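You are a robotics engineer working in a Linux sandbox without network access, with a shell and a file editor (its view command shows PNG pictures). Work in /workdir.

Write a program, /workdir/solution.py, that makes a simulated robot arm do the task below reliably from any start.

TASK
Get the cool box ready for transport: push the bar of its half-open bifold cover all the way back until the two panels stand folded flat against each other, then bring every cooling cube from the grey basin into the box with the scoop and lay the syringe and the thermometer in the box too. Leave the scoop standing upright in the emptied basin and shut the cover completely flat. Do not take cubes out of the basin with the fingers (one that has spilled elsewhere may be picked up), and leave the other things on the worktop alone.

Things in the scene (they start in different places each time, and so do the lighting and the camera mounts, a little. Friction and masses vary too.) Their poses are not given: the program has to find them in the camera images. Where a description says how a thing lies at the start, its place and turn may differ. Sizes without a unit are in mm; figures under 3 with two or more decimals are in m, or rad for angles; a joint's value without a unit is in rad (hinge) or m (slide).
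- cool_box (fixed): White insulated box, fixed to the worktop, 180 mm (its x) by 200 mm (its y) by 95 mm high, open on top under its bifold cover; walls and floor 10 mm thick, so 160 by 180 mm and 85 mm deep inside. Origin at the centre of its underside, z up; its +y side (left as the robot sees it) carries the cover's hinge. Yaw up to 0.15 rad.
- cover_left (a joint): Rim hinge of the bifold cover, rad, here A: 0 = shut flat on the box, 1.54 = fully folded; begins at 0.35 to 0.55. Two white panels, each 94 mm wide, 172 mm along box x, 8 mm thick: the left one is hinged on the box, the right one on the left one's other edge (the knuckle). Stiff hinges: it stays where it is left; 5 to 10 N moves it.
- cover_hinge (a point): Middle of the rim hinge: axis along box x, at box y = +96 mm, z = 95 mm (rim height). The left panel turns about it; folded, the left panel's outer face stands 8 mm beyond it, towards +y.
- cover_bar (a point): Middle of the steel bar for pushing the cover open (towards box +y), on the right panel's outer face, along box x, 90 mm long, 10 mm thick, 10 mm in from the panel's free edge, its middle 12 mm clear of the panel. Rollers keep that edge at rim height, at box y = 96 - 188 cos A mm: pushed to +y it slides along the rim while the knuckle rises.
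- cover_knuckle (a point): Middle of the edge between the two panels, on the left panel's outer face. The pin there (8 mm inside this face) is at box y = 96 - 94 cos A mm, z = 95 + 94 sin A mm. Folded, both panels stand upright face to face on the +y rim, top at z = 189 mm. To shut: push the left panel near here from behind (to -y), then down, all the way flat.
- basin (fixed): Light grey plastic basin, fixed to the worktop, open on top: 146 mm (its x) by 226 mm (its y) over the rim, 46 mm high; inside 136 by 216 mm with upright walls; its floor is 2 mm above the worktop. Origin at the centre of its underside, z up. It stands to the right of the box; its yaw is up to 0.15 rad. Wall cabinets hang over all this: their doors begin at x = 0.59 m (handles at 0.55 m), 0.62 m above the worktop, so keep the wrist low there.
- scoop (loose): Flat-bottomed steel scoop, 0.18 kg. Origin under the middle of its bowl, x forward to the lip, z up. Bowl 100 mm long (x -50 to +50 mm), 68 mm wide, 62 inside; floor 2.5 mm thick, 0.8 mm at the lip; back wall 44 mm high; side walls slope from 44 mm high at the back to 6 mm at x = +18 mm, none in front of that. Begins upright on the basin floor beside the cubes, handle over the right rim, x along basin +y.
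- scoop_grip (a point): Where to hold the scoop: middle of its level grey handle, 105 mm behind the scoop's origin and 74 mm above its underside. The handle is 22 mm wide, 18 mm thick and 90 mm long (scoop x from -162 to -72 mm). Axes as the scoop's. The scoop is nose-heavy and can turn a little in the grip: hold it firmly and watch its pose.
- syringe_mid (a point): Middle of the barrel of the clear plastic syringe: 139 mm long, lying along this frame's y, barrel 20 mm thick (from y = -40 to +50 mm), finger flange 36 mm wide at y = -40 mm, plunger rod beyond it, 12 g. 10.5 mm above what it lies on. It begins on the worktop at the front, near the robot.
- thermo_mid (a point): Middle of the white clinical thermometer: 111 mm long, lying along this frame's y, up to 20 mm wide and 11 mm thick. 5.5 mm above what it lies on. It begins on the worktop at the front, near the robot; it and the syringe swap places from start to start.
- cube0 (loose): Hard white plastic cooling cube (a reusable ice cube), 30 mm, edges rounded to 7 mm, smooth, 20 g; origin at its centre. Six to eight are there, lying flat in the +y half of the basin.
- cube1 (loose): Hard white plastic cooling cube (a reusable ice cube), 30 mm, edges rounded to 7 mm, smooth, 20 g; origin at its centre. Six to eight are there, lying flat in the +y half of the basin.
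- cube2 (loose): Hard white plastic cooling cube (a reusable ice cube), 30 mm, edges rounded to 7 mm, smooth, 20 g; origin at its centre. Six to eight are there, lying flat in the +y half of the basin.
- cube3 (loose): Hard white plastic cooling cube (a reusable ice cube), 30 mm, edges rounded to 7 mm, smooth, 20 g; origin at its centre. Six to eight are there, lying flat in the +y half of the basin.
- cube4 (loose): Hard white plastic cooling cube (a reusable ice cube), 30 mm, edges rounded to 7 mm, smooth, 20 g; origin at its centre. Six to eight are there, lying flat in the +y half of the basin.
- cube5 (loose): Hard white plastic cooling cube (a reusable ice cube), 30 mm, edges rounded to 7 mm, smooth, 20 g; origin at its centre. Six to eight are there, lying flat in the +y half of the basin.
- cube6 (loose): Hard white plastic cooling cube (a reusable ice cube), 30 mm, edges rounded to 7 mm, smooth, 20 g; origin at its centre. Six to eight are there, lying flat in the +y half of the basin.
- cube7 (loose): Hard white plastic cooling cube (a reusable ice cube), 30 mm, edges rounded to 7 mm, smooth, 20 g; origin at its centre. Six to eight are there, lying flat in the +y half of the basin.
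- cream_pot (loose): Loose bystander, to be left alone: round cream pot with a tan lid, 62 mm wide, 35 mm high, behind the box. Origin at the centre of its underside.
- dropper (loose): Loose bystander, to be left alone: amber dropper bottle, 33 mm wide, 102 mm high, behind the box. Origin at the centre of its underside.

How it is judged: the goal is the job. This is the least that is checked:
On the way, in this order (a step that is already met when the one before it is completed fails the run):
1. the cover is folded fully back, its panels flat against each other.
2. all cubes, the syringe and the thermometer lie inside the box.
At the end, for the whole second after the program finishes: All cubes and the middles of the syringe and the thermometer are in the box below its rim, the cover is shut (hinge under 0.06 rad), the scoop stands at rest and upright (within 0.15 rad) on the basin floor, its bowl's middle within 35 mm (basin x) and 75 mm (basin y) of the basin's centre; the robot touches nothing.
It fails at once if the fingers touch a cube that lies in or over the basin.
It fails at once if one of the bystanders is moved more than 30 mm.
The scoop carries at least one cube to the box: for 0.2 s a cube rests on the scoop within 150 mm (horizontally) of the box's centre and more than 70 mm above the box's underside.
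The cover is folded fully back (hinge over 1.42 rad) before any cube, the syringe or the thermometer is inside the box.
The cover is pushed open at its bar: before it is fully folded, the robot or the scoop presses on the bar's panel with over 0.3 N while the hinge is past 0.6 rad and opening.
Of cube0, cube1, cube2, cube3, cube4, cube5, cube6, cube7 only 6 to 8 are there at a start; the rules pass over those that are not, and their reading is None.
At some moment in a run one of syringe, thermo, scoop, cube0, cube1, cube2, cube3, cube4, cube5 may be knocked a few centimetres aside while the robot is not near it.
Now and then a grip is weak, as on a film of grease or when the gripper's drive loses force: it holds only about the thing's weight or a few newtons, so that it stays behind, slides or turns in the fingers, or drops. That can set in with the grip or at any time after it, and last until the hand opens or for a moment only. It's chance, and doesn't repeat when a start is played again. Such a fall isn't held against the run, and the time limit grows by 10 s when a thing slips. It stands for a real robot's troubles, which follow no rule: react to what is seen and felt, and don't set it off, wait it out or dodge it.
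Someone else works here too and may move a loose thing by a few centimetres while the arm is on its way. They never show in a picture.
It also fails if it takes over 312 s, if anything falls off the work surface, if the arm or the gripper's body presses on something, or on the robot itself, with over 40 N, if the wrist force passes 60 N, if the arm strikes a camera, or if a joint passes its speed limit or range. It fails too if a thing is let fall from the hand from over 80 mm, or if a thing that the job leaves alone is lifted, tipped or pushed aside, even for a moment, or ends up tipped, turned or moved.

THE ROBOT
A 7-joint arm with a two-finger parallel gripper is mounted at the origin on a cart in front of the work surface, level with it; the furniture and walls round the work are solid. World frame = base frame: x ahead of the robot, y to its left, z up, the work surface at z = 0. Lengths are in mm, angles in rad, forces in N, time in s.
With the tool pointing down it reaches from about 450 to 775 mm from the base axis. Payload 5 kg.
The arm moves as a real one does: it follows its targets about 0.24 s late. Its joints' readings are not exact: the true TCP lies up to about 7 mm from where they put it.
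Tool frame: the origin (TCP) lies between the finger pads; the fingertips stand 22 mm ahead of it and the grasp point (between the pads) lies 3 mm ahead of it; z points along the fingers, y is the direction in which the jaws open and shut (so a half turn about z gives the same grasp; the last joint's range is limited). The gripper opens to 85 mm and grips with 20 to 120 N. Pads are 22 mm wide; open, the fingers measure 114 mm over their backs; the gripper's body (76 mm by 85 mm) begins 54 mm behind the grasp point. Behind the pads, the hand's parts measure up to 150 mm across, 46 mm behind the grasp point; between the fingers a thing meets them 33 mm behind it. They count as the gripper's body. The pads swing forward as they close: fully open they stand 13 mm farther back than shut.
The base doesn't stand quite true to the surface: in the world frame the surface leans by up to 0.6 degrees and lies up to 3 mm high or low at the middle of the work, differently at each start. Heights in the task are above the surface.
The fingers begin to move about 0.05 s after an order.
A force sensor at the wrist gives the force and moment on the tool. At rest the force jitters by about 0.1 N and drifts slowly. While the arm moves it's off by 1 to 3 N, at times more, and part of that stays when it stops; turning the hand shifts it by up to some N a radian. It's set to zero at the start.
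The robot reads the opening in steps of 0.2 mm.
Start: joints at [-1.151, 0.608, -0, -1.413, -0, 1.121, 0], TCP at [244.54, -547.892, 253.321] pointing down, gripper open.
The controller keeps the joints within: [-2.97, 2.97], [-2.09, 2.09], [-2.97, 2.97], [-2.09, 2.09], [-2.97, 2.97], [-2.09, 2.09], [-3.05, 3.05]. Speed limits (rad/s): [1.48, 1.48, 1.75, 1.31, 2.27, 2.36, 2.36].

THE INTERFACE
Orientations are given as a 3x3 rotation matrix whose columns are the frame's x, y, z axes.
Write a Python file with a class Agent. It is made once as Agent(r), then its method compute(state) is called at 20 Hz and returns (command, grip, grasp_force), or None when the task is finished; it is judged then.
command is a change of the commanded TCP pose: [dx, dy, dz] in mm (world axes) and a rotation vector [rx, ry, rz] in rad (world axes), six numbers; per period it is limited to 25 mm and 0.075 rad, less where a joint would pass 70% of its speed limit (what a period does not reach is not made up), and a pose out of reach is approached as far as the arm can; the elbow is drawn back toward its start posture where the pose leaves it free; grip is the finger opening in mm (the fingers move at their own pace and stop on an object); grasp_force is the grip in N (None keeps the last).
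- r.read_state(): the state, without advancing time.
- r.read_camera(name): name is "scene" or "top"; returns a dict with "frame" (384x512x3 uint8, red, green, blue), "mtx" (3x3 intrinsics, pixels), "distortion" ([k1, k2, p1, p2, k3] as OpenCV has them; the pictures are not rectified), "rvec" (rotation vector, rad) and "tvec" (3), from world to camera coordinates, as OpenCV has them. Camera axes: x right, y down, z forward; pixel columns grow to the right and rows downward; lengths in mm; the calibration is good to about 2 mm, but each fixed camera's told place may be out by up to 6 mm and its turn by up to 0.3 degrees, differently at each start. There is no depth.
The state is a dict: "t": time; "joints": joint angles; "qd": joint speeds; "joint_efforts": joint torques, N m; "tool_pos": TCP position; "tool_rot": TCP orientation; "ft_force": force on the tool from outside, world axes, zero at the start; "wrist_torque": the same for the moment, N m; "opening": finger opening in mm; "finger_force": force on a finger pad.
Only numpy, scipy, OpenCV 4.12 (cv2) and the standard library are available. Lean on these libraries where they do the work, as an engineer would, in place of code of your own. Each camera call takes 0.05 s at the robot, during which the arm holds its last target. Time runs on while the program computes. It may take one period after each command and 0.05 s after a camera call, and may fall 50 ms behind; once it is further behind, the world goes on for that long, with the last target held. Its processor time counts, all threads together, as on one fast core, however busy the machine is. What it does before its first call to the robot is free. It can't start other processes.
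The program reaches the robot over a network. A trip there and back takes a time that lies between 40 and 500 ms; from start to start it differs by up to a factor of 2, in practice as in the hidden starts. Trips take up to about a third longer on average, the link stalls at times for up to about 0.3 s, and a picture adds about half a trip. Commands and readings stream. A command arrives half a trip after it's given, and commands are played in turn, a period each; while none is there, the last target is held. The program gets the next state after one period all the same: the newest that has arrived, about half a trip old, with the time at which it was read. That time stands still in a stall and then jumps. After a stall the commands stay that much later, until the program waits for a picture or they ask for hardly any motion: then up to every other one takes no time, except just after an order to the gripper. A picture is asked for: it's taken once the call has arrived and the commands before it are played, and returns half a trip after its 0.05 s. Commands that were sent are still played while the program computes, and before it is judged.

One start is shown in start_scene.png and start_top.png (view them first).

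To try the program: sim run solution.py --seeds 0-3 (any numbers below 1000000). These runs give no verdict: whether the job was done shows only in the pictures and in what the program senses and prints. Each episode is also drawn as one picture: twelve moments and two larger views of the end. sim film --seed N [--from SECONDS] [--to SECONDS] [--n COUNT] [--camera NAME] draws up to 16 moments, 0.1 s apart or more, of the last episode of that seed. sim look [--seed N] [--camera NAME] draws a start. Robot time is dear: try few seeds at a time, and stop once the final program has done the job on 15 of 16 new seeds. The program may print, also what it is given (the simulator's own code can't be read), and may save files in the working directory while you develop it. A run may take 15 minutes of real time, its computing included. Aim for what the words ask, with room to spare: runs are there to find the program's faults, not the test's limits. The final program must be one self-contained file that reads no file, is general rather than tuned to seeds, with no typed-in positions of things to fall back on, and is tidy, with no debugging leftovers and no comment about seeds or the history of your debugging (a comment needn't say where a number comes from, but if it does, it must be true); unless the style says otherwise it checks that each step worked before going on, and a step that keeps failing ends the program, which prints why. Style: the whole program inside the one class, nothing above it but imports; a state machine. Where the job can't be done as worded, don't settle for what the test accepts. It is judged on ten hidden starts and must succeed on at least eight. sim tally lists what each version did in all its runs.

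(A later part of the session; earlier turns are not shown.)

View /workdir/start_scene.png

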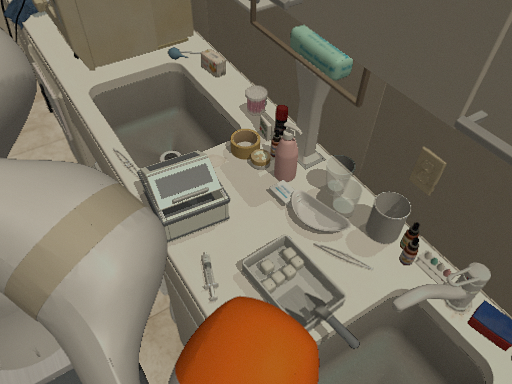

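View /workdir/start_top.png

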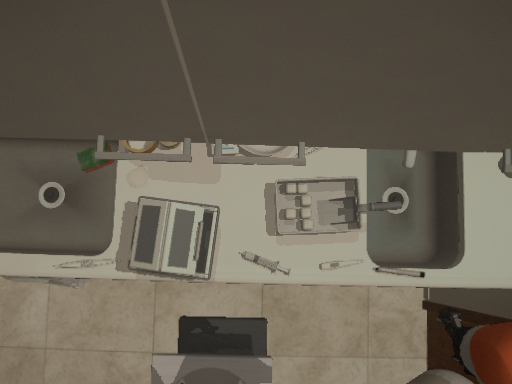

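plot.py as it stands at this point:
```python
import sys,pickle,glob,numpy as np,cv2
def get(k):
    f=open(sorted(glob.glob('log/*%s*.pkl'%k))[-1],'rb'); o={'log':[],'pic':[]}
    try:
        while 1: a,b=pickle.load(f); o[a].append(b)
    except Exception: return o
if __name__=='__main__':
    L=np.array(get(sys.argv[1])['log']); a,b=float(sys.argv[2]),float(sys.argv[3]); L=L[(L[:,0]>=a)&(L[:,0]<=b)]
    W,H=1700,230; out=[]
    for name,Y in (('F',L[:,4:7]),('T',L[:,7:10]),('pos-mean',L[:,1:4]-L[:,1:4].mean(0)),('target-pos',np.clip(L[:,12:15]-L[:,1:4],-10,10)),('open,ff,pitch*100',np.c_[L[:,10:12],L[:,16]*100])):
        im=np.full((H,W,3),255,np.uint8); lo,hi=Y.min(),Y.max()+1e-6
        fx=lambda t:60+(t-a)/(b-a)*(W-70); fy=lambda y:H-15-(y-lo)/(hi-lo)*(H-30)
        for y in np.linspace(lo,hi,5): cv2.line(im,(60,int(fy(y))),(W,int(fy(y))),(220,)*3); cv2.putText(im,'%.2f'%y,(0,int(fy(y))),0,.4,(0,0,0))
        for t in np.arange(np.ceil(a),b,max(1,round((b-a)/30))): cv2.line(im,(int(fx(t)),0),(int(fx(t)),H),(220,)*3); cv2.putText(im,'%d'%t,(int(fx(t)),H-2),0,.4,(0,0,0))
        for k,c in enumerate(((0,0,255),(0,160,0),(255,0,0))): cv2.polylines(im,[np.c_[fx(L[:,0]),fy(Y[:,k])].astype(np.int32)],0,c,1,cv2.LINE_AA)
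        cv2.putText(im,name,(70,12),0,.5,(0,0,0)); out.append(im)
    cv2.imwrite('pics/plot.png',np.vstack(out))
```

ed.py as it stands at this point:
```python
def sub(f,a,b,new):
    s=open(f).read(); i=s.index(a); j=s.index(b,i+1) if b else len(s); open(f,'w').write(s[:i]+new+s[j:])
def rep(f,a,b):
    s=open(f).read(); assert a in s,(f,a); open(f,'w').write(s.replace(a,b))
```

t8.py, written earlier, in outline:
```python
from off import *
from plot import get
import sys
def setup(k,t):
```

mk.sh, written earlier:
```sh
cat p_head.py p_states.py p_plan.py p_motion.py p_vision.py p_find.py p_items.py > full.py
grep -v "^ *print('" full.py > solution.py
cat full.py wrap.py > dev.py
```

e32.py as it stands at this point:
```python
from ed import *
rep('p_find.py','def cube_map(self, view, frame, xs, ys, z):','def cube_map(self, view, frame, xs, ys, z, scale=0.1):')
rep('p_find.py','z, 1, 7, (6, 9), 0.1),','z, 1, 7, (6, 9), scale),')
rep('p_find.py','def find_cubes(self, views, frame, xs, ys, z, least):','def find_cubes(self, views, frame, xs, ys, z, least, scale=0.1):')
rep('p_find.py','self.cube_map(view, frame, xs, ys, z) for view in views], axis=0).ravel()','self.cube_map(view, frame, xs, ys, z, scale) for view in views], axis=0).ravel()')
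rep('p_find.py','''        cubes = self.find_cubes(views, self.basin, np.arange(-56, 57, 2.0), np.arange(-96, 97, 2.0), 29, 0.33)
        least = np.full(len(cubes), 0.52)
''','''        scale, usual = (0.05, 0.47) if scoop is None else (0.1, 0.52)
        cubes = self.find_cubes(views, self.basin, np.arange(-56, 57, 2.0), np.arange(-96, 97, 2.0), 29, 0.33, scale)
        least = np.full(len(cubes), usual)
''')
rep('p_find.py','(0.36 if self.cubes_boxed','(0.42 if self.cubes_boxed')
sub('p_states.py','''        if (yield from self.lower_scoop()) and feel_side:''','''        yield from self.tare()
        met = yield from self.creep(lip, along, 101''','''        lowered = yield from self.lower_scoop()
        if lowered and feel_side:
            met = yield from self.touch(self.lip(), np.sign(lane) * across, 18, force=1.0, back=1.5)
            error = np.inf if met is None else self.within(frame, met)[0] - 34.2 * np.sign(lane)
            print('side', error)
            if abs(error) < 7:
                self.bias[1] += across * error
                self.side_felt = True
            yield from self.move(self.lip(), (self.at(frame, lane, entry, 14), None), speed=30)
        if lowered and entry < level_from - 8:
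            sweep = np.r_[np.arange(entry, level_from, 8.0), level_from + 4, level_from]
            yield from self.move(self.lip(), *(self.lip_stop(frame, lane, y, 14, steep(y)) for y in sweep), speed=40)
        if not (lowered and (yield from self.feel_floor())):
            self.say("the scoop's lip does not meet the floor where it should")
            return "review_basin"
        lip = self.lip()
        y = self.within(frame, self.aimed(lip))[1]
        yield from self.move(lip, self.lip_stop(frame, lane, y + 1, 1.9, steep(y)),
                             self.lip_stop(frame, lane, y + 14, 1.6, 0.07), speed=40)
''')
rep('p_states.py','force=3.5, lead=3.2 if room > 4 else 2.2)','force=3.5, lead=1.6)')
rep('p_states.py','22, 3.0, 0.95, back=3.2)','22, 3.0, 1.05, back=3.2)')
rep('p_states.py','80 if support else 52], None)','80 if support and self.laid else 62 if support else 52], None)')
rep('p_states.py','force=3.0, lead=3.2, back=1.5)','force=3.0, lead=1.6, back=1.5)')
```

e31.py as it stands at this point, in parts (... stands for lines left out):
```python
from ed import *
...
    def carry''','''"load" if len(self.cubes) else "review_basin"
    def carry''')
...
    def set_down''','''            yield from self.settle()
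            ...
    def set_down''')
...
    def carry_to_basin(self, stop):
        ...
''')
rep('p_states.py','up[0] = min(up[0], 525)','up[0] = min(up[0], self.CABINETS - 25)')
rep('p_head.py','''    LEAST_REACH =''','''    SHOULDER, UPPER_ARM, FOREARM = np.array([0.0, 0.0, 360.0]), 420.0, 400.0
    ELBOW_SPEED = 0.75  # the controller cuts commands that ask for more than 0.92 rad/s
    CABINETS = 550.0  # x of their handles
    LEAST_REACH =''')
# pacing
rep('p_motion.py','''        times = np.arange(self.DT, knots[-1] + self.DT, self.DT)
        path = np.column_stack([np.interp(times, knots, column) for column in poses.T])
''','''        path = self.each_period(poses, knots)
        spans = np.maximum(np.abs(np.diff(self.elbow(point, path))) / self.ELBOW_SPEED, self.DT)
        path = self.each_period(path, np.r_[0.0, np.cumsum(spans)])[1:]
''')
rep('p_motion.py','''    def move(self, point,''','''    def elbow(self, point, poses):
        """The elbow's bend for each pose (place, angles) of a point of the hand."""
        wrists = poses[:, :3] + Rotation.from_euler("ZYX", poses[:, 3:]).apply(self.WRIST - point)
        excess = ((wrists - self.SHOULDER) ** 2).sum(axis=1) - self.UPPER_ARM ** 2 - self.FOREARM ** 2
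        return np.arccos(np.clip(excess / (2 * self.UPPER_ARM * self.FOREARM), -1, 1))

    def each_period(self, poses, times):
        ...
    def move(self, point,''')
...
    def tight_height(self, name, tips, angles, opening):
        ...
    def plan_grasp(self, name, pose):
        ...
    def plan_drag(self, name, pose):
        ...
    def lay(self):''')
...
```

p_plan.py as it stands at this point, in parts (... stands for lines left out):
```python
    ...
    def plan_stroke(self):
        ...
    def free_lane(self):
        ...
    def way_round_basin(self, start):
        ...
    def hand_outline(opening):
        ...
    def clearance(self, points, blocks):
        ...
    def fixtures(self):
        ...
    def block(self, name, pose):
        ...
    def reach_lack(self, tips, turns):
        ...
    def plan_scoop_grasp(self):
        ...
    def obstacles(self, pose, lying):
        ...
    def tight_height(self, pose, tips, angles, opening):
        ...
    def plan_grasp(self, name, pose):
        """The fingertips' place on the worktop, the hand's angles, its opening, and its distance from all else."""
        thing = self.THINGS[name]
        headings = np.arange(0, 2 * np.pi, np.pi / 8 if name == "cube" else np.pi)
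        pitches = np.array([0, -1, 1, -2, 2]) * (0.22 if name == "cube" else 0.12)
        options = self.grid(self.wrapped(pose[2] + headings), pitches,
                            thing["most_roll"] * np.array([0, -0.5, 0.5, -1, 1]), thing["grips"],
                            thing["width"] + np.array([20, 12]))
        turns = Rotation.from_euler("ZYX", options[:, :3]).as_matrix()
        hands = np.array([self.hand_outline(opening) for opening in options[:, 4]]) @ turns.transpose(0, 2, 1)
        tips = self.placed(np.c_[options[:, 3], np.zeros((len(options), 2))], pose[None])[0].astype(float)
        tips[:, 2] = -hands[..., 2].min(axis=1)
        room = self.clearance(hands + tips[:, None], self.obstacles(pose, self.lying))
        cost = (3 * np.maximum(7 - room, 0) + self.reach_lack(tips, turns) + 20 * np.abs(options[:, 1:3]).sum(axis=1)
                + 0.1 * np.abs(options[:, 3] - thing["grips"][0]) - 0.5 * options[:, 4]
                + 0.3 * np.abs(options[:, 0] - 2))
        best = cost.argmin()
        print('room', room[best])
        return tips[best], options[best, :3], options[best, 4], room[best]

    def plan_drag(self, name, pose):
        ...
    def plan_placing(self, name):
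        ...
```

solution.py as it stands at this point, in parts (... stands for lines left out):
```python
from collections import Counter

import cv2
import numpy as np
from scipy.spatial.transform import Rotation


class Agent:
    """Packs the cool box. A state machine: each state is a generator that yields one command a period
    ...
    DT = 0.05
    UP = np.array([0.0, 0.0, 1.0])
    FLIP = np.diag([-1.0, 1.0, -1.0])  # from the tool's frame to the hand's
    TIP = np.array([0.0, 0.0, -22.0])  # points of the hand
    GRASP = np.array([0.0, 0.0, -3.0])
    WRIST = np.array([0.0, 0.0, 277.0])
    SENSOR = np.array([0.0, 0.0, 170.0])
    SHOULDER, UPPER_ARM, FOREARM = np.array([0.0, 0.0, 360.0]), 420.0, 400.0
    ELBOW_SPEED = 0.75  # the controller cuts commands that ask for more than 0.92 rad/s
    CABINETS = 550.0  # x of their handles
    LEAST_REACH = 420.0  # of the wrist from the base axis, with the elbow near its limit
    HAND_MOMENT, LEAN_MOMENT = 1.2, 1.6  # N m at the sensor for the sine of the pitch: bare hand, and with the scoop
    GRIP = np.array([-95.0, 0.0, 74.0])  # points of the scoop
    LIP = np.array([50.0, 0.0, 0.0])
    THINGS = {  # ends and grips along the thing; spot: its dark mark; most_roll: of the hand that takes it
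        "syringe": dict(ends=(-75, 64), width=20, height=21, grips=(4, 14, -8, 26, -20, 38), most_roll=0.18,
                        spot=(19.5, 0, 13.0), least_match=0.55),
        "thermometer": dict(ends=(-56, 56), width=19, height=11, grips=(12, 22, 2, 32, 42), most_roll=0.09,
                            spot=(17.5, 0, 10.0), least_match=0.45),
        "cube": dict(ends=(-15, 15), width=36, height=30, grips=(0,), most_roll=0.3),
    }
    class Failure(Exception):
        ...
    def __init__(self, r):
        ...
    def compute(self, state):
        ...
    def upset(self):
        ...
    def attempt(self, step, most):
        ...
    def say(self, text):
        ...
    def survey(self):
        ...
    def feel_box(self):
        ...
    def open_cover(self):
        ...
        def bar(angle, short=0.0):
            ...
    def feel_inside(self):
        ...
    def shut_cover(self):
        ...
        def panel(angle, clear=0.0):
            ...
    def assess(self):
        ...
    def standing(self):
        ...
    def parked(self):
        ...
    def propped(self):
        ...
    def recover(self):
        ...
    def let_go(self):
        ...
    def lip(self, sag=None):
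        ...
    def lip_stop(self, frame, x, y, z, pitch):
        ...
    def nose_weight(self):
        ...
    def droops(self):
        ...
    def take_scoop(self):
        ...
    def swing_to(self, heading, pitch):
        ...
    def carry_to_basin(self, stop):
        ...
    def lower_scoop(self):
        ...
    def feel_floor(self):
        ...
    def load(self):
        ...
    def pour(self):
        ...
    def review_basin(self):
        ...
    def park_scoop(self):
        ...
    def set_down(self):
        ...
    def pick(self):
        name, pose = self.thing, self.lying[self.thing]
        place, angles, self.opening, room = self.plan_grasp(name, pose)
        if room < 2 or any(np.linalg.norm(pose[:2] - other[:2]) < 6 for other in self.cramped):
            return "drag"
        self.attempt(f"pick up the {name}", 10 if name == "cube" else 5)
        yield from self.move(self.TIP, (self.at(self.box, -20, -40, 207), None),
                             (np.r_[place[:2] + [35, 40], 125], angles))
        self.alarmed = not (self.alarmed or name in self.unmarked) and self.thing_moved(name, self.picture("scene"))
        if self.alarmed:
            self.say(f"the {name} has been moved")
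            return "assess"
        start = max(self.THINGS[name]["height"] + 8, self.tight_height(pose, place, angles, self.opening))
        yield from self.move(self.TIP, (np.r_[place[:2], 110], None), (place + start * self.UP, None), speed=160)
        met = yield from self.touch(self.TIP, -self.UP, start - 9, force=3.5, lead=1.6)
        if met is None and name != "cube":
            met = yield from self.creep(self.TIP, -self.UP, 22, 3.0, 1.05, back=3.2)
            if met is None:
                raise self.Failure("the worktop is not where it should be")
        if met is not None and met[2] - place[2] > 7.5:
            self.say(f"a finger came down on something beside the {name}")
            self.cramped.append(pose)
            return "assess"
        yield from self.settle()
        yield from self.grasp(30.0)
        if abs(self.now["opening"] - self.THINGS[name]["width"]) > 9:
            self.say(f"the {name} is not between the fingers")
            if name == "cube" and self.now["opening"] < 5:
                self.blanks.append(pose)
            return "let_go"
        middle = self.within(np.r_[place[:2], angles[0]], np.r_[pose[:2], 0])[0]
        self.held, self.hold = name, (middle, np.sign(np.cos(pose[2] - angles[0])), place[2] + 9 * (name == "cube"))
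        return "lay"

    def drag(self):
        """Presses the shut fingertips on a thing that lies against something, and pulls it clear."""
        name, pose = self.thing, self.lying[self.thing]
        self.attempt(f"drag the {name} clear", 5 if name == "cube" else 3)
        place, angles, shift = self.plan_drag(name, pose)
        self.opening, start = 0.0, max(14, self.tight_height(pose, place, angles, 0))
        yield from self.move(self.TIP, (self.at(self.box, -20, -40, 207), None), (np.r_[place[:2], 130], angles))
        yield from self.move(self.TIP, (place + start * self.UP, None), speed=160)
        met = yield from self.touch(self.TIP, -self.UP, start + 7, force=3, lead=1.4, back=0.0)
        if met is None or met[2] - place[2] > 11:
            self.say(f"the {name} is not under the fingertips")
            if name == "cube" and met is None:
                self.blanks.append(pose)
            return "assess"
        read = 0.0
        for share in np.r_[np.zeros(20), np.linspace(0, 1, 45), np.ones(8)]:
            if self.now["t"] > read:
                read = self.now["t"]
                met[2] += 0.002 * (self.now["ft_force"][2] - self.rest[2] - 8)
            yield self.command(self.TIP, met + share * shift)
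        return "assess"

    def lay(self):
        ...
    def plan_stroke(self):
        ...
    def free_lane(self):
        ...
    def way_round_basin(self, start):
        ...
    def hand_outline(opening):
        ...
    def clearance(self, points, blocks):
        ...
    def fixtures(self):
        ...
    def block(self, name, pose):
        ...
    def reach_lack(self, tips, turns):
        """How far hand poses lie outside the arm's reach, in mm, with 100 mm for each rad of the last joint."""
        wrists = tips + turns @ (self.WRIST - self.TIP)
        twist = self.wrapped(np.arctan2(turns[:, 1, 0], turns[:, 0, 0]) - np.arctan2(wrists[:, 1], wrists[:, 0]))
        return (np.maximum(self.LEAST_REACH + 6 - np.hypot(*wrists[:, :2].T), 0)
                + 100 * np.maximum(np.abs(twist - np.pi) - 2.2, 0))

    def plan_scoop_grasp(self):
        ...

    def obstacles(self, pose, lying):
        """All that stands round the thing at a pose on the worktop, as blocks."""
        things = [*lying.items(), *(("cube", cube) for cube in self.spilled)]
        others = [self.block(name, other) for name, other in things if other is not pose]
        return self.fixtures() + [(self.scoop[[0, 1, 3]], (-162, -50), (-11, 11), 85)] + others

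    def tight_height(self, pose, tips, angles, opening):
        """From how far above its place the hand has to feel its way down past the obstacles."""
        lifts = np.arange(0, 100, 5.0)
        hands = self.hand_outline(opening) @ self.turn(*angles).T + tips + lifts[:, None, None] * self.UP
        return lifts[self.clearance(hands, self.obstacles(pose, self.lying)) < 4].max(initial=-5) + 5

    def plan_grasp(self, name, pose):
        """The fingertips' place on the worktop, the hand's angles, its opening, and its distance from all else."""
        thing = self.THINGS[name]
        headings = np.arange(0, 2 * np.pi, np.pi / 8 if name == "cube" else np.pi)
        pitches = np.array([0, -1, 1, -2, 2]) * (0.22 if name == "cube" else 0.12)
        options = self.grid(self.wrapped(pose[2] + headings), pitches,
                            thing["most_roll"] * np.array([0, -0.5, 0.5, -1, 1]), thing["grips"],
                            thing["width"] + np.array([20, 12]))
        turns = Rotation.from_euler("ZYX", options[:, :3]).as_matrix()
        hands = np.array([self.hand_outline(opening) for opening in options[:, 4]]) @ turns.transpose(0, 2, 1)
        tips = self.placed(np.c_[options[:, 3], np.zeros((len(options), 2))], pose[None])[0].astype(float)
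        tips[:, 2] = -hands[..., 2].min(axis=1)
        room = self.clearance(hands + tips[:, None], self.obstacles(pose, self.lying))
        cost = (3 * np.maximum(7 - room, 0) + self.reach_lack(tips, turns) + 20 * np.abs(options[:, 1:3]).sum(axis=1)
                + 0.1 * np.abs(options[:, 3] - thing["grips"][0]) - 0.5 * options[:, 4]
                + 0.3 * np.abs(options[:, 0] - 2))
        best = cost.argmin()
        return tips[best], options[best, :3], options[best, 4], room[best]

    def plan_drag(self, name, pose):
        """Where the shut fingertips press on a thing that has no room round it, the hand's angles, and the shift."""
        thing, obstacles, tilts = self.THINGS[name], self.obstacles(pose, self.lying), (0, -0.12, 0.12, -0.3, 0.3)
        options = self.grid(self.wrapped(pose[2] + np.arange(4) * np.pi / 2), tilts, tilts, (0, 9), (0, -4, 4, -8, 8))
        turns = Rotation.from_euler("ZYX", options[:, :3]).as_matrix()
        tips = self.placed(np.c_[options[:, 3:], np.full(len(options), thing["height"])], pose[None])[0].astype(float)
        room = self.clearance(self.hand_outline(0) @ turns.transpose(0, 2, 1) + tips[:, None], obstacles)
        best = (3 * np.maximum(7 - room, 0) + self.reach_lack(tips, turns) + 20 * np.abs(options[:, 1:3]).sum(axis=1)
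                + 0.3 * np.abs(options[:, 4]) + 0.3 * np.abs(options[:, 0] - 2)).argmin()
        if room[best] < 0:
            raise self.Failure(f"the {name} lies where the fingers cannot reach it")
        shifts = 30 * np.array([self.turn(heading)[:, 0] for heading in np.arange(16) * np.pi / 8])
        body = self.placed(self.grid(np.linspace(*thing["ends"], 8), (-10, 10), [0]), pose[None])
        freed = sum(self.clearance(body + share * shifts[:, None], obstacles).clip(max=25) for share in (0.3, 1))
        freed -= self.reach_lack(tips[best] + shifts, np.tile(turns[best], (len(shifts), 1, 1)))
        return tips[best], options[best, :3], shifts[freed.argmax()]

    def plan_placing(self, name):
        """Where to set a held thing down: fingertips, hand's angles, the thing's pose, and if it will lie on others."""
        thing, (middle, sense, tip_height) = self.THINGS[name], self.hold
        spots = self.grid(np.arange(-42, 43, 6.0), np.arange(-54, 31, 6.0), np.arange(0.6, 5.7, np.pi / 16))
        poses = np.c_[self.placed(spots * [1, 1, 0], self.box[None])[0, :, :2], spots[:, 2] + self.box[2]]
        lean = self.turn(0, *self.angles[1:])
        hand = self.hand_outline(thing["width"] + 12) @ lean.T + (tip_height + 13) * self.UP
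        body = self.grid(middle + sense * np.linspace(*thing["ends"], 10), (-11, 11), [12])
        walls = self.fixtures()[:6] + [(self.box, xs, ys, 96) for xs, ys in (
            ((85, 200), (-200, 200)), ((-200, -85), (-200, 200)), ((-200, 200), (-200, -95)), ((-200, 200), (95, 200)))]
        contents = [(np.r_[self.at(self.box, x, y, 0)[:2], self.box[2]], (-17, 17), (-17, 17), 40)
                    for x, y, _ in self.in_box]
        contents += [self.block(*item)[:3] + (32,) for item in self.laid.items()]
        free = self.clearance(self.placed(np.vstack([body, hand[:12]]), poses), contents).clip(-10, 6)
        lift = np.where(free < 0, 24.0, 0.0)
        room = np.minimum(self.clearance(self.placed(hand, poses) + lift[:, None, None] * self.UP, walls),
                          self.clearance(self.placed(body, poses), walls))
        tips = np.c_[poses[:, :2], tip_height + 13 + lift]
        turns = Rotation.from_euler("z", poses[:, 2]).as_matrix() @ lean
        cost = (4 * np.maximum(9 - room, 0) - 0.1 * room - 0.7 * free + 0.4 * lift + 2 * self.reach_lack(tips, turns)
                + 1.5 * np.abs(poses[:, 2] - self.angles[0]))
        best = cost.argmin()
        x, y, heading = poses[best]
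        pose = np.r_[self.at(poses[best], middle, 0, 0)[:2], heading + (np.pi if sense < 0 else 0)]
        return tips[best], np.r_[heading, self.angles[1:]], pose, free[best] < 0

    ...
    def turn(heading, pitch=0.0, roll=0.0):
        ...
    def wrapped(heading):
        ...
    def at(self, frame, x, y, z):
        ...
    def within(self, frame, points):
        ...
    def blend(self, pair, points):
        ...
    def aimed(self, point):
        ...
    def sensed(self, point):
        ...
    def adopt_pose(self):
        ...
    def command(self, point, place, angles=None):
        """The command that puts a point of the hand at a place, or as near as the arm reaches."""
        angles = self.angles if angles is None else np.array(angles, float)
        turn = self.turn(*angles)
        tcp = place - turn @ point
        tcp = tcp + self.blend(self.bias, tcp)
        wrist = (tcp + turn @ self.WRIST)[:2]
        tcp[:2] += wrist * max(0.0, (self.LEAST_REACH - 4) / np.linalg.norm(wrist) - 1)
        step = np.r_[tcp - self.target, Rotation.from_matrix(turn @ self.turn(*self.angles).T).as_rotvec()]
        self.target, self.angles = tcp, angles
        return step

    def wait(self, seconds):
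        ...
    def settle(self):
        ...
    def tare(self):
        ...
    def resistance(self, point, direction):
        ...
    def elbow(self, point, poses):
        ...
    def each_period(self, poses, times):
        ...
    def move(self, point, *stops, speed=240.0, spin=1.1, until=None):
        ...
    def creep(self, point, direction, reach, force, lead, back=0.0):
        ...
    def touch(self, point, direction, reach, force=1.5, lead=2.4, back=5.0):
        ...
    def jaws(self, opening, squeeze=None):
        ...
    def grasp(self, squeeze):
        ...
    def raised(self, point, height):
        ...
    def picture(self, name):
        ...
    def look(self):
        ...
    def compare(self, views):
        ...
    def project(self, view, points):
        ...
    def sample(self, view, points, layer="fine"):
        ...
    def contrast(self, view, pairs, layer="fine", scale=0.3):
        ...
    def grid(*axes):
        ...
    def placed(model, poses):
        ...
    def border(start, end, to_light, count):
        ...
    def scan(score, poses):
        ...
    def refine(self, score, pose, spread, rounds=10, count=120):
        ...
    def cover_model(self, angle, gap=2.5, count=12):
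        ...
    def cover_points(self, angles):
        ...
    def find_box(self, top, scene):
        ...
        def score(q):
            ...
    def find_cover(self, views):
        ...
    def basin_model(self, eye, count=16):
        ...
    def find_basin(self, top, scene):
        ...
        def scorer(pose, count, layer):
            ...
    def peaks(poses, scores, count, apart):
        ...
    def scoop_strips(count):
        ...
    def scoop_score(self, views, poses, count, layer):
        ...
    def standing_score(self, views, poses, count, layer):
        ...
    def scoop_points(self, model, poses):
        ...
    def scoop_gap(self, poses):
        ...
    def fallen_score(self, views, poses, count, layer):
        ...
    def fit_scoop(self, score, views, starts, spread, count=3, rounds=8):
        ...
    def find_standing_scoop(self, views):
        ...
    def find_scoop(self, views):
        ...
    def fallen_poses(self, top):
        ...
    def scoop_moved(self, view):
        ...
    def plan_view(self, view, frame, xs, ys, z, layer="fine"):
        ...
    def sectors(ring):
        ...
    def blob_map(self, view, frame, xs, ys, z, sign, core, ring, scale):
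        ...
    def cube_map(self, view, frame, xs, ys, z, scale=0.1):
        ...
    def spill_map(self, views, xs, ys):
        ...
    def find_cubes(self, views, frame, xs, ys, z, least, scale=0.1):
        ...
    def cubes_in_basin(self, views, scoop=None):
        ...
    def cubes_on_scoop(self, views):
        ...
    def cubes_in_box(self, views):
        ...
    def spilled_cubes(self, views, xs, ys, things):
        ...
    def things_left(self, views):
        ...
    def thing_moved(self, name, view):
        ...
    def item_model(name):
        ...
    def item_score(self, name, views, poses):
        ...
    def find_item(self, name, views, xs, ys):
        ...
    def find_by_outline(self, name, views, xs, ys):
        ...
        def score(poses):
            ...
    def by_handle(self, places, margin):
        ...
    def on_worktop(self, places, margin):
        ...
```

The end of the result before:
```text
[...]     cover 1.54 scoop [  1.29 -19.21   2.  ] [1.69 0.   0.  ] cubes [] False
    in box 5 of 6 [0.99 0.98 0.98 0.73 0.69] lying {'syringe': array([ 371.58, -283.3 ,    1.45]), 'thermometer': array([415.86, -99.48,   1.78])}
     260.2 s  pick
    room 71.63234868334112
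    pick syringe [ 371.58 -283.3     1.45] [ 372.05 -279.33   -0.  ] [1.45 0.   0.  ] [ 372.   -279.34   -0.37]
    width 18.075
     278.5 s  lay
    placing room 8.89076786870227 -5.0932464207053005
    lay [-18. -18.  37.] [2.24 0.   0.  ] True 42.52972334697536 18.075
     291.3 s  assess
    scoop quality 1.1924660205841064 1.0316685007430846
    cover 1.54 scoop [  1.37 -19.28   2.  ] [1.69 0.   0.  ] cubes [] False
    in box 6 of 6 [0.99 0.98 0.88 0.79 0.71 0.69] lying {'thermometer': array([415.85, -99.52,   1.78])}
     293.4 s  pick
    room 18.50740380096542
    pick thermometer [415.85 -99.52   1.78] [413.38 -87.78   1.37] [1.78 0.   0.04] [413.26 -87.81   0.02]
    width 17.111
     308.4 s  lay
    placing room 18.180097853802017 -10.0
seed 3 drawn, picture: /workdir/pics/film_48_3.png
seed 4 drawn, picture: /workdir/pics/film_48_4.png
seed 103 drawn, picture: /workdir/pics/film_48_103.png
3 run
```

```bash
cd /workdir && export OMP_NUM_THREADS=1; python3 plot.py 2526 166 174; cat > e37.py <<'E'
from ed import *
S,P='p_states.py','p_plan.py'
rep(P,'''        return self.fixtures() + [(self.scoop[[0, 1, 3]], (-162, -50), (-11, 11), 85)] + others
''','''        return others + [(self.box, (-91, 91), (-101, 101), 96), (self.box, (-86, 86), (64, 104), 190),
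                         (self.basin, (-73, 73), (-113, 113), 46), (self.scoop[[0, 1, 3]], (-162, -50), (-11, 11), 85)]
''')
rep(P,'''        wrists = tips + turns @ (self.WRIST - self.TIP)
''','''        wrists = tips + self.blend(self.bias, tips) + turns @ (self.WRIST - self.TIP)
''')
rep(P,'self.LEAST_REACH + 6 -','self.LEAST_REACH + 3 -')
rep('p_motion.py','(self.LEAST_REACH - 4) /','self.LEAST_REACH /')
rep('p_head.py','LEAST_REACH = 420.0','LEAST_REACH = 416.0')
rep(P,'''    def plan_grasp(self, name, pose):
        """The fingertips' place on the worktop, the hand's angles, its opening, and its distance from all else."""
''','''    def plan_grasp(self, name, pose, obstacles):
        """The fingertips' place on the worktop, the hand's angles, its opening, and how much room it has."""
''')
rep(P,'''        room = self.clearance(hands + tips[:, None], self.obstacles(pose, self.lying))
        cost = (3 * np.maximum(7 - room, 0) + self.reach_lack(tips, turns) + 20''','''        room = np.minimum(self.clearance(hands + tips[:, None], obstacles), 7 - self.reach_lack(tips, turns))
        cost = (3 * (7 - room) + 20''')
rep(P,"        print('room', room[best])\n","")
rep(P,'''    def tight_height(self, pose, tips, angles, opening):''','''    def tight_height(self, tips, angles, opening, obstacles):''')
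rep(P,'self.clearance(hands, self.obstacles(pose, self.lying)) < 4]','self.clearance(hands, obstacles) < 4]')
sub(P,'    def plan_drag(self','    def plan_placing','''    def drag_shifts(self, name, pose, obstacles):
        """Yields shifts, the shortest first, that slide a thing freely to a place where it can be gripped."""
        body = self.placed(self.grid(np.linspace(*self.THINGS[name]["ends"], 8), (-8, 8), [0]), pose[None])
        least = min(self.clearance(body, obstacles)[0] - 1, 5)
        for length, heading in self.grid((30, 50, 75, 100, 125, 150), self.box[2] + np.arange(24) * np.pi / 12):
            shift = length * self.turn(heading)[:, 0]
            way = body + np.linspace(0.1, 1, 10)[:, None, None] * shift
            in_working_strip = 365 < pose[0] + shift[0] < max(pose[0], 600)
            if in_working_strip and self.clearance(way, obstacles).min() > least:
                if self.plan_grasp(name, pose + shift, obstacles)[3] > 6:
                    yield shift

    def plan_drag(self, name, pose, obstacles):
        """Where the shut fingertips press on a thing that has no room round it, the hand's angles, and the shift."""
        thing = self.THINGS[name]
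        options = self.grid(self.wrapped(pose[2] + np.arange(4) * np.pi / 2), (0, -0.12, 0.12, -0.26, 0.26, -0.4, 0.4),
                            (0, -0.12, 0.12, -0.26, 0.26, -0.4, 0.4), thing["grips"][:1], (0, -4, 4, -8, 8))
        turns = Rotation.from_euler("ZYX", options[:, :3]).as_matrix()
        hands = self.hand_outline(0) @ turns.transpose(0, 2, 1)
        tips = self.placed(np.c_[options[:, 3:], np.full(len(options), thing["height"])], pose[None])[0].astype(float)
        for shift in islice(self.drag_shifts(name, pose, obstacles), 4):
            room = np.min([np.minimum(self.clearance(hands + places[:, None], obstacles),
                                      7 - self.reach_lack(places, turns))
                           for places in tips + np.linspace(0, 1, 4)[:, None, None] * shift], axis=0)
            best = (3 * (7 - room) + 20 * np.abs(options[:, 1:3]).sum(axis=1) + 0.3 * np.abs(options[:, 4])
                    + 0.3 * np.abs(options[:, 0] - 2)).argmin()
            print('drag', options[best], room[best], shift)
            if room[best] > 0.5:
                return tips[best], options[best, :3], shift
        raise self.Failure(f"the {name} lies where the fingers cannot get it out")

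''')
rep('p_head.py','from collections import Counter\n','from collections import Counter\nfrom itertools import islice\n')
rep(S,'''        place, angles, self.opening, room = self.plan_grasp(name, pose)
''','''        obstacles = self.obstacles(pose, self.lying)
        place, angles, self.opening, room = self.plan_grasp(name, pose, obstacles)
        print('room', room)
''')
rep(S,'self.tight_height(pose, place, angles, self.opening)','self.tight_height(place, angles, self.opening, obstacles)')
rep(S,'''        place, angles, shift = self.plan_drag(name, pose)
''','''        obstacles = self.obstacles(pose, self.lying)
        place, angles, shift = self.plan_drag(name, pose, obstacles)
''')
rep(S,'self.tight_height(pose, place, angles, 0)','self.tight_height(place, angles, 0, obstacles)')
rep(S,'np.linspace(0, 1, 45), np.ones(8)]','np.arange(0, 1, 0.65 / np.linalg.norm(shift)), np.ones(8)]')
E
python3 e37.py; sh mk.sh; python3 -m pyflakes solution.py;  awk 'length>120' solution.py; cat > t32.py <<'E'
from t8 import *
def go(a,n,p):
    o=a.obstacles(p,a.lying); t0=time.time(); r=a.plan_grasp(n,p,o); print(n,p,'room %.1f'%r[3],r[1],r[2],a.tight_height(*r[:3],o))
    if r[3]<2:
        try: d=a.plan_drag(n,p,o); print('  ->',d,a.tight_height(d[0],d[1],0,o),'%.1fs'%(time.time()-t0))
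        except Exception as e: print('  FAIL',e,time.time()-t0)
for k,t,skip in (('3194',168,['syringe']),('2732',123,[]),('2526',122,[]),('2141',100,[]),('2145',132,[]),('2728',153,[]),('2731',148,[]),('2529',112,[]),('2527',136,[])):
    a,V=setup(k,t); a.scoop=a.find_standing_scoop(V)[0]; a.cube_count=8; a.laid={s:0 for s in skip}
    a.lying=a.things_left(V); print('==',k)
    for n,p in a.lying.items(): go(a,n,p)
    if k=='3194':
        for n in ('thermometer','syringe'):
          for x,y,h in ((-121,20,1.57),(-108,-16,1.57),(-140,0,1.4),(-150,-60,1.7),(-60,-125,0.1),(-115,-100,4.6)):
            p=np.r_[a.at(a.box,x,y,0)[:2],h+a.box[2]]; a.lying={n:p}; go(a,n,p)
E
python3 t32.py | grep -v "^item\|^stray"
```

View /workdir/pics/plot.png

```text
== 3194
thermometer [438.39  21.83   1.74] room -15.9 [ 1.74  0.   -0.09] 31.0 60.0
drag [ 3.31  0.   -0.4  12.    8.  ] -2.3764730250889414 [-49.68  -5.62   0.  ]
drag [ 3.31 -0.12  0.   12.    8.  ] -8.994484908057856 [-58.66  46.73   0.  ]
drag [ 3.31  0.   -0.4  12.    8.  ] -2.3764730250889414 [-60.32 -44.57   0.  ]
drag [ 3.31  0.   -0.26 12.    8.  ] -1.785222435482467 [-46.73 -58.66   0.  ]
  FAIL the thermometer lies where the fingers cannot get it out 3.247638702392578
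thermometer [434.77  57.73   1.68] room -16.6 [ 1.68  0.   -0.09] 31.0 100.0
drag [ 3.25  0.    0.4  12.    8.  ] -0.058838009217197396 [-45.84  19.97   0.  ]
drag [ 3.25  0.12  0.4  12.    8.  ] 4.787784840684026 [-8.43 74.52  0.  ]
  -> (array([425.48,  68.77,  11.  ]), array([3.25, 0.12, 0.4 ]), array([-8.43, 74.52,  0.  ])) 0.0 2.7s
thermometer [451.73  23.42   1.68] room -29.2 [ 1.68  0.   -0.09] 31.0 100.0
drag [ 3.25  0.    0.   12.    0.  ] -12.236741409415913 [-58.66  46.73   0.  ]
drag [ 3.25  0.    0.4  12.    8.  ] -13.058852846742695 [-68.76  29.96   0.  ]
drag [ 3.25 -0.12  0.   12.    0.  ] -17.074033459646685 [-74.52  -8.43   0.  ]
drag [ 3.25  0.   -0.4  12.    8.  ] -12.986922101942184 [-69.8  -27.43   0.  ]
  FAIL the thermometer lies where the fingers cannot get it out 3.0619168281555176
thermometer [418.14  35.72   1.51] room -6.5 [ 1.51 -0.24 -0.04] 39.0 50.0
drag [ 3.08 -0.12 -0.4  12.    8.  ] 7.0 [-27.92 -10.97   0.  ]
  -> (array([410.85,  48.17,  11.  ]), array([ 3.08, -0.12, -0.4 ]), array([-27.92, -10.97,   0.  ])) 0.0 1.2s
thermometer [414.95 -25.02   1.81] room 1.8 [ 1.81 -0.24 -0.09] 39.0 10.0
drag [ 3.38 -0.12  0.   12.    0.  ] 7.0 [-23.46  18.69   0.  ]
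  -> (array([412.07, -13.37,  11.  ]), array([ 3.38, -0.12,  0.  ]), array([-23.46,  18.69,   0.  ])) 0.0 1.1s
thermometer [511.68 -79.49   0.21] room -24.5 [ 3.35  0.   -0.09] 31.0 100.0
  FAIL the thermometer lies where the fingers cannot get it out 0.9869084358215332
thermometer [454.22 -60.83   4.71] room 4.6 [ 1.57 -0.24 -0.09] 39.0 0.0
syringe [434.77  57.73   1.68] room -14.1 [ 1.68  0.24 -0.18] 40.0 100.0
drag [3.25 0.   0.   4.   8.  ] -0.027061303677641035 [-8.43 74.52  0.  ]
drag [3.25 0.   0.   4.   8.  ] -0.027061303677641035 [-27.43  69.8    0.  ]
drag [ 3.25  0.    0.    4.   -4.  ] -2.000000000000014 [-44.57  60.32   0.  ]
drag [3.25 0.   0.4  4.   8.  ] -0.05246463853922023 [-58.66  46.73   0.  ]
  FAIL the syringe lies where the fingers cannot get it out 3.6243629455566406
syringe [451.73  23.42   1.68] room -22.7 [ 1.68  0.   -0.18] 32.0 95.0
drag [ 3.25 -0.12  0.    4.    4.  ] -7.074033459646685 [-68.76  29.96   0.  ]
drag [ 3.25 -0.12  0.    4.    4.  ] -7.074033459646685 [-74.52  -8.43   0.  ]
drag [ 3.25 -0.12  0.    4.    4.  ] -7.074033459646685 [-69.8  -27.43   0.  ]
drag [ 3.25  0.   -0.12  4.   -4.  ] -7.0290663340604596 [-60.32 -44.57   0.  ]
  FAIL the syringe lies where the fingers cannot get it out 3.569046974182129
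syringe [418.14  35.72   1.51] room -4.1 [ 1.51 -0.24  0.  ] 32.0 50.0
drag [ 3.08 -0.12 -0.12  4.    8.  ] 6.475354228431939 [-27.92 -10.97   0.  ]
  -> (array([410.38,  40.18,  21.  ]), array([ 3.08, -0.12, -0.12]), array([-27.92, -10.97,   0.  ])) 0.0 1.2s
syringe [414.95 -25.02   1.81] room 1.9 [ 1.81 -0.24 -0.09] 40.0 10.0
drag [ 3.38 -0.12  0.    4.    0.  ] 7.0 [-23.46  18.69   0.  ]
  -> (array([413.99, -21.14,  21.  ]), array([ 3.38, -0.12,  0.  ]), array([-23.46,  18.69,   0.  ])) 0.0 1.1s
syringe [511.68 -79.49   0.21] room -13.2 [ 3.35  0.24 -0.09] 40.0 100.0
drag [ 1.78 -0.26  0.    4.   -4.  ] 5.805290658514068 [-124.21  -14.06    0.  ]
  -> (array([516.44, -82.55,  21.  ]), array([ 1.78, -0.26,  0.  ]), array([-124.21,  -14.06,    0.  ])) 0.0 1.1s
syringe [454.22 -60.83   4.71] room 7.0 [ 1.57 -0.12 -0.18] 40.0 0.0
== 2732
cube [553.79   4.89   0.  ] room 7.0 [ 1.57 -0.22  0.  ] 56.0 0.0
syringe [ 371.53 -283.37    1.45] room 7.0 [1.45 0.   0.  ] 40.0 0.0
thermometer [415.79 -99.41   1.78] room 7.0 [1.78 0.   0.  ] 39.0 0.0
== 2526
syringe [ 411.85 -187.33    1.21] room 7.0 [1.21 0.   0.  ] 40.0 0.0
thermometer [ 490.66 -337.9     1.8 ] room -17.4 [ 1.8   0.   -0.09] 31.0 50.0
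drag [ 1.8   0.   -0.12 12.    8.  ] 3.432811105867671 [-27.79  11.31   0.  ]
  -> (array([ 480.18, -328.  ,   11.  ]), array([ 1.8 ,  0.  , -0.12]), array([-27.79,  11.31,   0.  ])) 40.0 0.5s
== 2141
syringe [ 388.77 -298.66    1.9 ] room 7.0 [ 1.9   0.   -0.09] 40.0 0.0
thermometer [ 400.4  -153.69    1.56] room 7.0 [ 1.56 -0.12 -0.09] 39.0 0.0
== 2145
syringe [ 473.36 -310.17    1.55] room 6.9 [ 1.55  0.   -0.09] 40.0 0.0
thermometer [ 409.15 -166.38    1.75] room 7.0 [1.75 0.   0.  ] 39.0 0.0
== 2728
syringe [ 464.13 -114.25    1.57] room 6.7 [ 1.57  0.   -0.18] 40.0 0.0
thermometer [ 389.71 -284.69    1.21] room 7.0 [1.21 0.   0.  ] 39.0 0.0
== 2731
syringe [ 365.25 -267.76    1.5 ] room 7.0 [1.5 0.  0. ] 40.0 0.0
thermometer [429.42 -89.19   1.41] room 7.0 [ 1.41  0.   -0.09] 39.0 0.0
== 2529
syringe [ 385.67 -240.65    1.67] room 7.0 [1.67 0.   0.  ] 40.0 0.0
thermometer [425.74 -11.75   1.97] room 7.0 [1.97 0.   0.  ] 39.0 0.0
== 2527
syringe [ 405.81 -266.56    1.24] room 7.0 [1.24 0.   0.  ] 40.0 0.0
thermometer [ 447.33 -110.93    1.58] room 7.0 [1.58 0.   0.  ] 39.0 0.0
```

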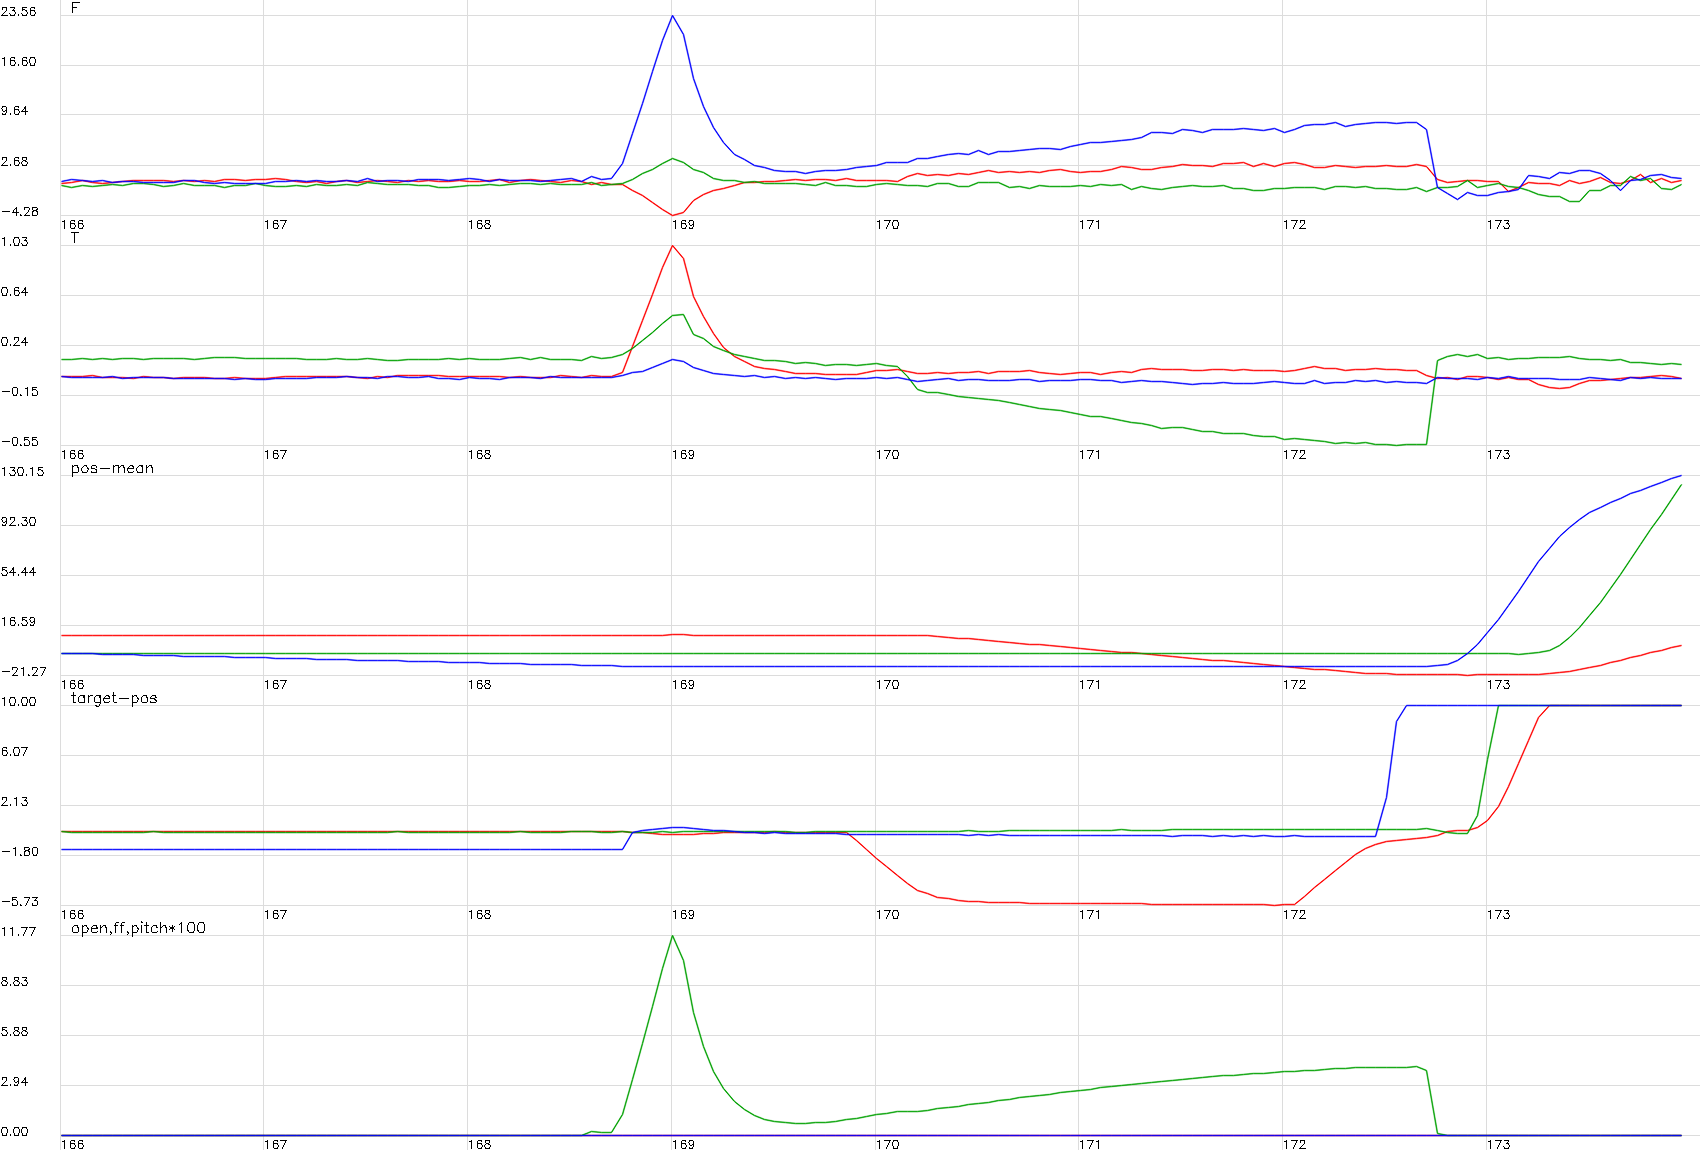

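```bash
cd /workdir && export OMP_NUM_THREADS=1; cat > e38.py <<'E'
from ed import *
S,P='p_states.py','p_plan.py'
sub(P,'    def drag_shifts(self','    def plan_placing','''    def free_shifts(self, name, pose, obstacles):
        """Yields the shifts, shortest first, by which a thing can slide without meeting anything."""
        body = self.placed(self.grid(np.linspace(*self.THINGS[name]["ends"], 8), (-8, 8), [0]), pose[None])
        least = min(self.clearance(body, obstacles)[0] - 1, 5)
        for length, heading in self.grid((30, 50, 75, 100, 125, 150), self.box[2] + np.arange(24) * np.pi / 12):
            shift = length * self.turn(heading)[:, 0]
            way = body + np.linspace(0.1, 1, 10)[:, None, None] * shift
            in_working_strip = 365 < pose[0] + shift[0] < max(pose[0], 600)
            if in_working_strip and self.clearance(way, obstacles).min() > least:
                yield shift

    def plan_drag(self, name, pose, obstacles):
        """Where the shut fingertips press on a thing, the hand's angles, and a shift after which it can be gripped."""
        thing = self.THINGS[name]
        tilts = np.array([0, 0.07, 0.14, 0.24, 0.34, 0.44, 0.55])
        options = self.grid(self.wrapped(pose[2] + np.arange(4) * np.pi / 2), *[np.r_[tilts, -tilts[1:]]] * 2,
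                            thing["grips"][:1], (0, -4, 4, -8, 8))
        options = options[np.hypot(options[:, 1], options[:, 2]) < 0.62]
        turns = Rotation.from_euler("ZYX", options[:, :3]).as_matrix()
        tips = self.placed(np.c_[options[:, 3:], np.full(len(options), thing["height"])], pose[None])[0].astype(float)
        hands = self.hand_outline(0) @ turns.transpose(0, 2, 1) + tips[:, None]
        room = lambda i, shift: np.minimum(self.clearance(hands[i] + shift, obstacles),
                                           7 - self.reach_lack(tips[i] + shift, turns[i]))
        cost = 20 * np.abs(options[:, 1:3]).sum(axis=1) + 0.3 * np.abs(options[:, 4]) + 0.3 * np.abs(options[:, 0] - 2)
        at_start = room(np.arange(len(options)), 0.0)
        fitting = np.argsort(cost - 6 * at_start)[:min(200, (at_start > 0).sum())]
        for shift in self.free_shifts(name, pose, obstacles) if len(fitting) else ():
            least = np.min([room(fitting, share * shift) for share in (0, 0.35, 0.7, 1)], axis=0)
            choice = (cost[fitting] - 6 * least).argmin()
            enough = least[choice] > min(3, at_start.max() - 0.5)
            if enough and self.plan_grasp(name, pose + shift, obstacles)[3] > 6:
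                print('drag', options[fitting[choice]], least[choice], shift)
                return tips[fitting[choice]], options[fitting[choice], :3], shift
        raise self.Failure(f"the {name} lies where the fingers cannot get it out")

''')
rep('p_head.py','from itertools import islice\n','')
rep(S,'met[2] += 0.002 *','met[2] += 0.003 *')
E
python3 e38.py; sh mk.sh; python3 -m pyflakes solution.py;  awk 'length>120' solution.py; python3 t32.py | grep -v "^item\|^stray\|room 7.0" | head -48
```

```text
== 3194
thermometer [438.39  21.83   1.74] room -15.9 [ 1.74  0.   -0.09] 31.0 60.0
drag [ 3.31  0.14 -0.55 12.    8.  ] 4.374943436056881 [-46.73 -58.66   0.  ]
  -> (array([428.47,  32.3 ,  11.  ]), array([ 3.31,  0.14, -0.55]), array([-46.73, -58.66,   0.  ])) 0.0 2.3s
thermometer [434.77  57.73   1.68] room -16.6 [ 1.68  0.   -0.09] 31.0 100.0
drag [ 3.25  0.07  0.55 12.    8.  ] 3.032606637679237 [-45.84  19.97   0.  ]
  -> (array([425.48,  68.77,  11.  ]), array([3.25, 0.07, 0.55]), array([-45.84,  19.97,   0.  ])) 40.0 1.5s
thermometer [451.73  23.42   1.68] room -29.2 [ 1.68  0.   -0.09] 31.0 100.0
  FAIL the thermometer lies where the fingers cannot get it out 0.1527547836303711
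thermometer [418.14  35.72   1.51] room -6.5 [ 1.51 -0.24 -0.04] 39.0 50.0
drag [ 3.08 -0.07 -0.55 12.    4.  ] 7.0 [-27.92 -10.97   0.  ]
  -> (array([414.84,  47.94,  11.  ]), array([ 3.08, -0.07, -0.55]), array([-27.92, -10.97,   0.  ])) 0.0 1.0s
thermometer [414.95 -25.02   1.81] room 1.8 [ 1.81 -0.24 -0.09] 39.0 10.0
drag [ 3.38 -0.14  0.   12.    0.  ] 7.0 [-23.46  18.69   0.  ]
  -> (array([412.07, -13.37,  11.  ]), array([ 3.38, -0.14,  0.  ]), array([-23.46,  18.69,   0.  ])) 0.0 0.9s
thermometer [511.68 -79.49   0.21] room -24.5 [ 3.35  0.   -0.09] 31.0 100.0
  FAIL the thermometer lies where the fingers cannot get it out 1.0204901695251465
thermometer [454.22 -60.83   4.71] room 4.6 [ 1.57 -0.24 -0.09] 39.0 0.0
syringe [434.77  57.73   1.68] room -14.1 [ 1.68  0.24 -0.18] 40.0 100.0
drag [3.25 0.14 0.55 4.   8.  ] 6.8141116093239305 [-8.43 74.52  0.  ]
  -> (array([426.37,  60.82,  21.  ]), array([3.25, 0.14, 0.55]), array([-8.43, 74.52,  0.  ])) 0.0 2.1s
syringe [451.73  23.42   1.68] room -22.7 [ 1.68  0.   -0.18] 32.0 95.0
  FAIL the syringe lies where the fingers cannot get it out 1.3554573059082031
syringe [418.14  35.72   1.51] room -4.1 [ 1.51 -0.24  0.  ] 32.0 50.0
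drag [ 3.08 -0.14 -0.34  4.    8.  ] 7.0 [-27.92 -10.97   0.  ]
  -> (array([410.38,  40.18,  21.  ]), array([ 3.08, -0.14, -0.34]), array([-27.92, -10.97,   0.  ])) 0.0 1.2s
syringe [414.95 -25.02   1.81] room 1.9 [ 1.81 -0.24 -0.09] 40.0 10.0
drag [ 3.38 -0.07 -0.07  4.    0.  ] 7.0 [-23.46  18.69   0.  ]
  -> (array([413.99, -21.14,  21.  ]), array([ 3.38, -0.07, -0.07]), array([-23.46,  18.69,   0.  ])) 0.0 1.1s
syringe [511.68 -79.49   0.21] room -13.2 [ 3.35  0.24 -0.09] 40.0 100.0
drag [ 1.78 -0.24  0.    4.    0.  ] 4.940371968429275 [-124.21  -14.06    0.  ]
  -> (array([515.59, -78.64,  21.  ]), array([ 1.78, -0.24,  0.  ]), array([-124.21,  -14.06,    0.  ])) 0.0 1.2s
== 2732
== 2526
thermometer [ 490.66 -337.9     1.8 ] room -17.4 [ 1.8   0.   -0.09] 31.0 50.0
drag [ 3.37  0.55  0.14 12.    8.  ] 5.843667996863829 [-27.79  11.31   0.  ]
  -> (array([ 480.18, -328.  ,   11.  ]), array([3.37, 0.55, 0.14]), array([-27.79,  11.31,   0.  ])) 0.0 0.5s
== 2141
== 2145
syringe [ 473.36 -310.17    1.55] room 6.9 [ 1.55  0.   -0.09] 40.0 0.0
== 2728
syringe [ 464.13 -114.25    1.57] room 6.7 [ 1.57  0.   -0.18] 40.0 0.0
== 2731
== 2529
== 2527
```

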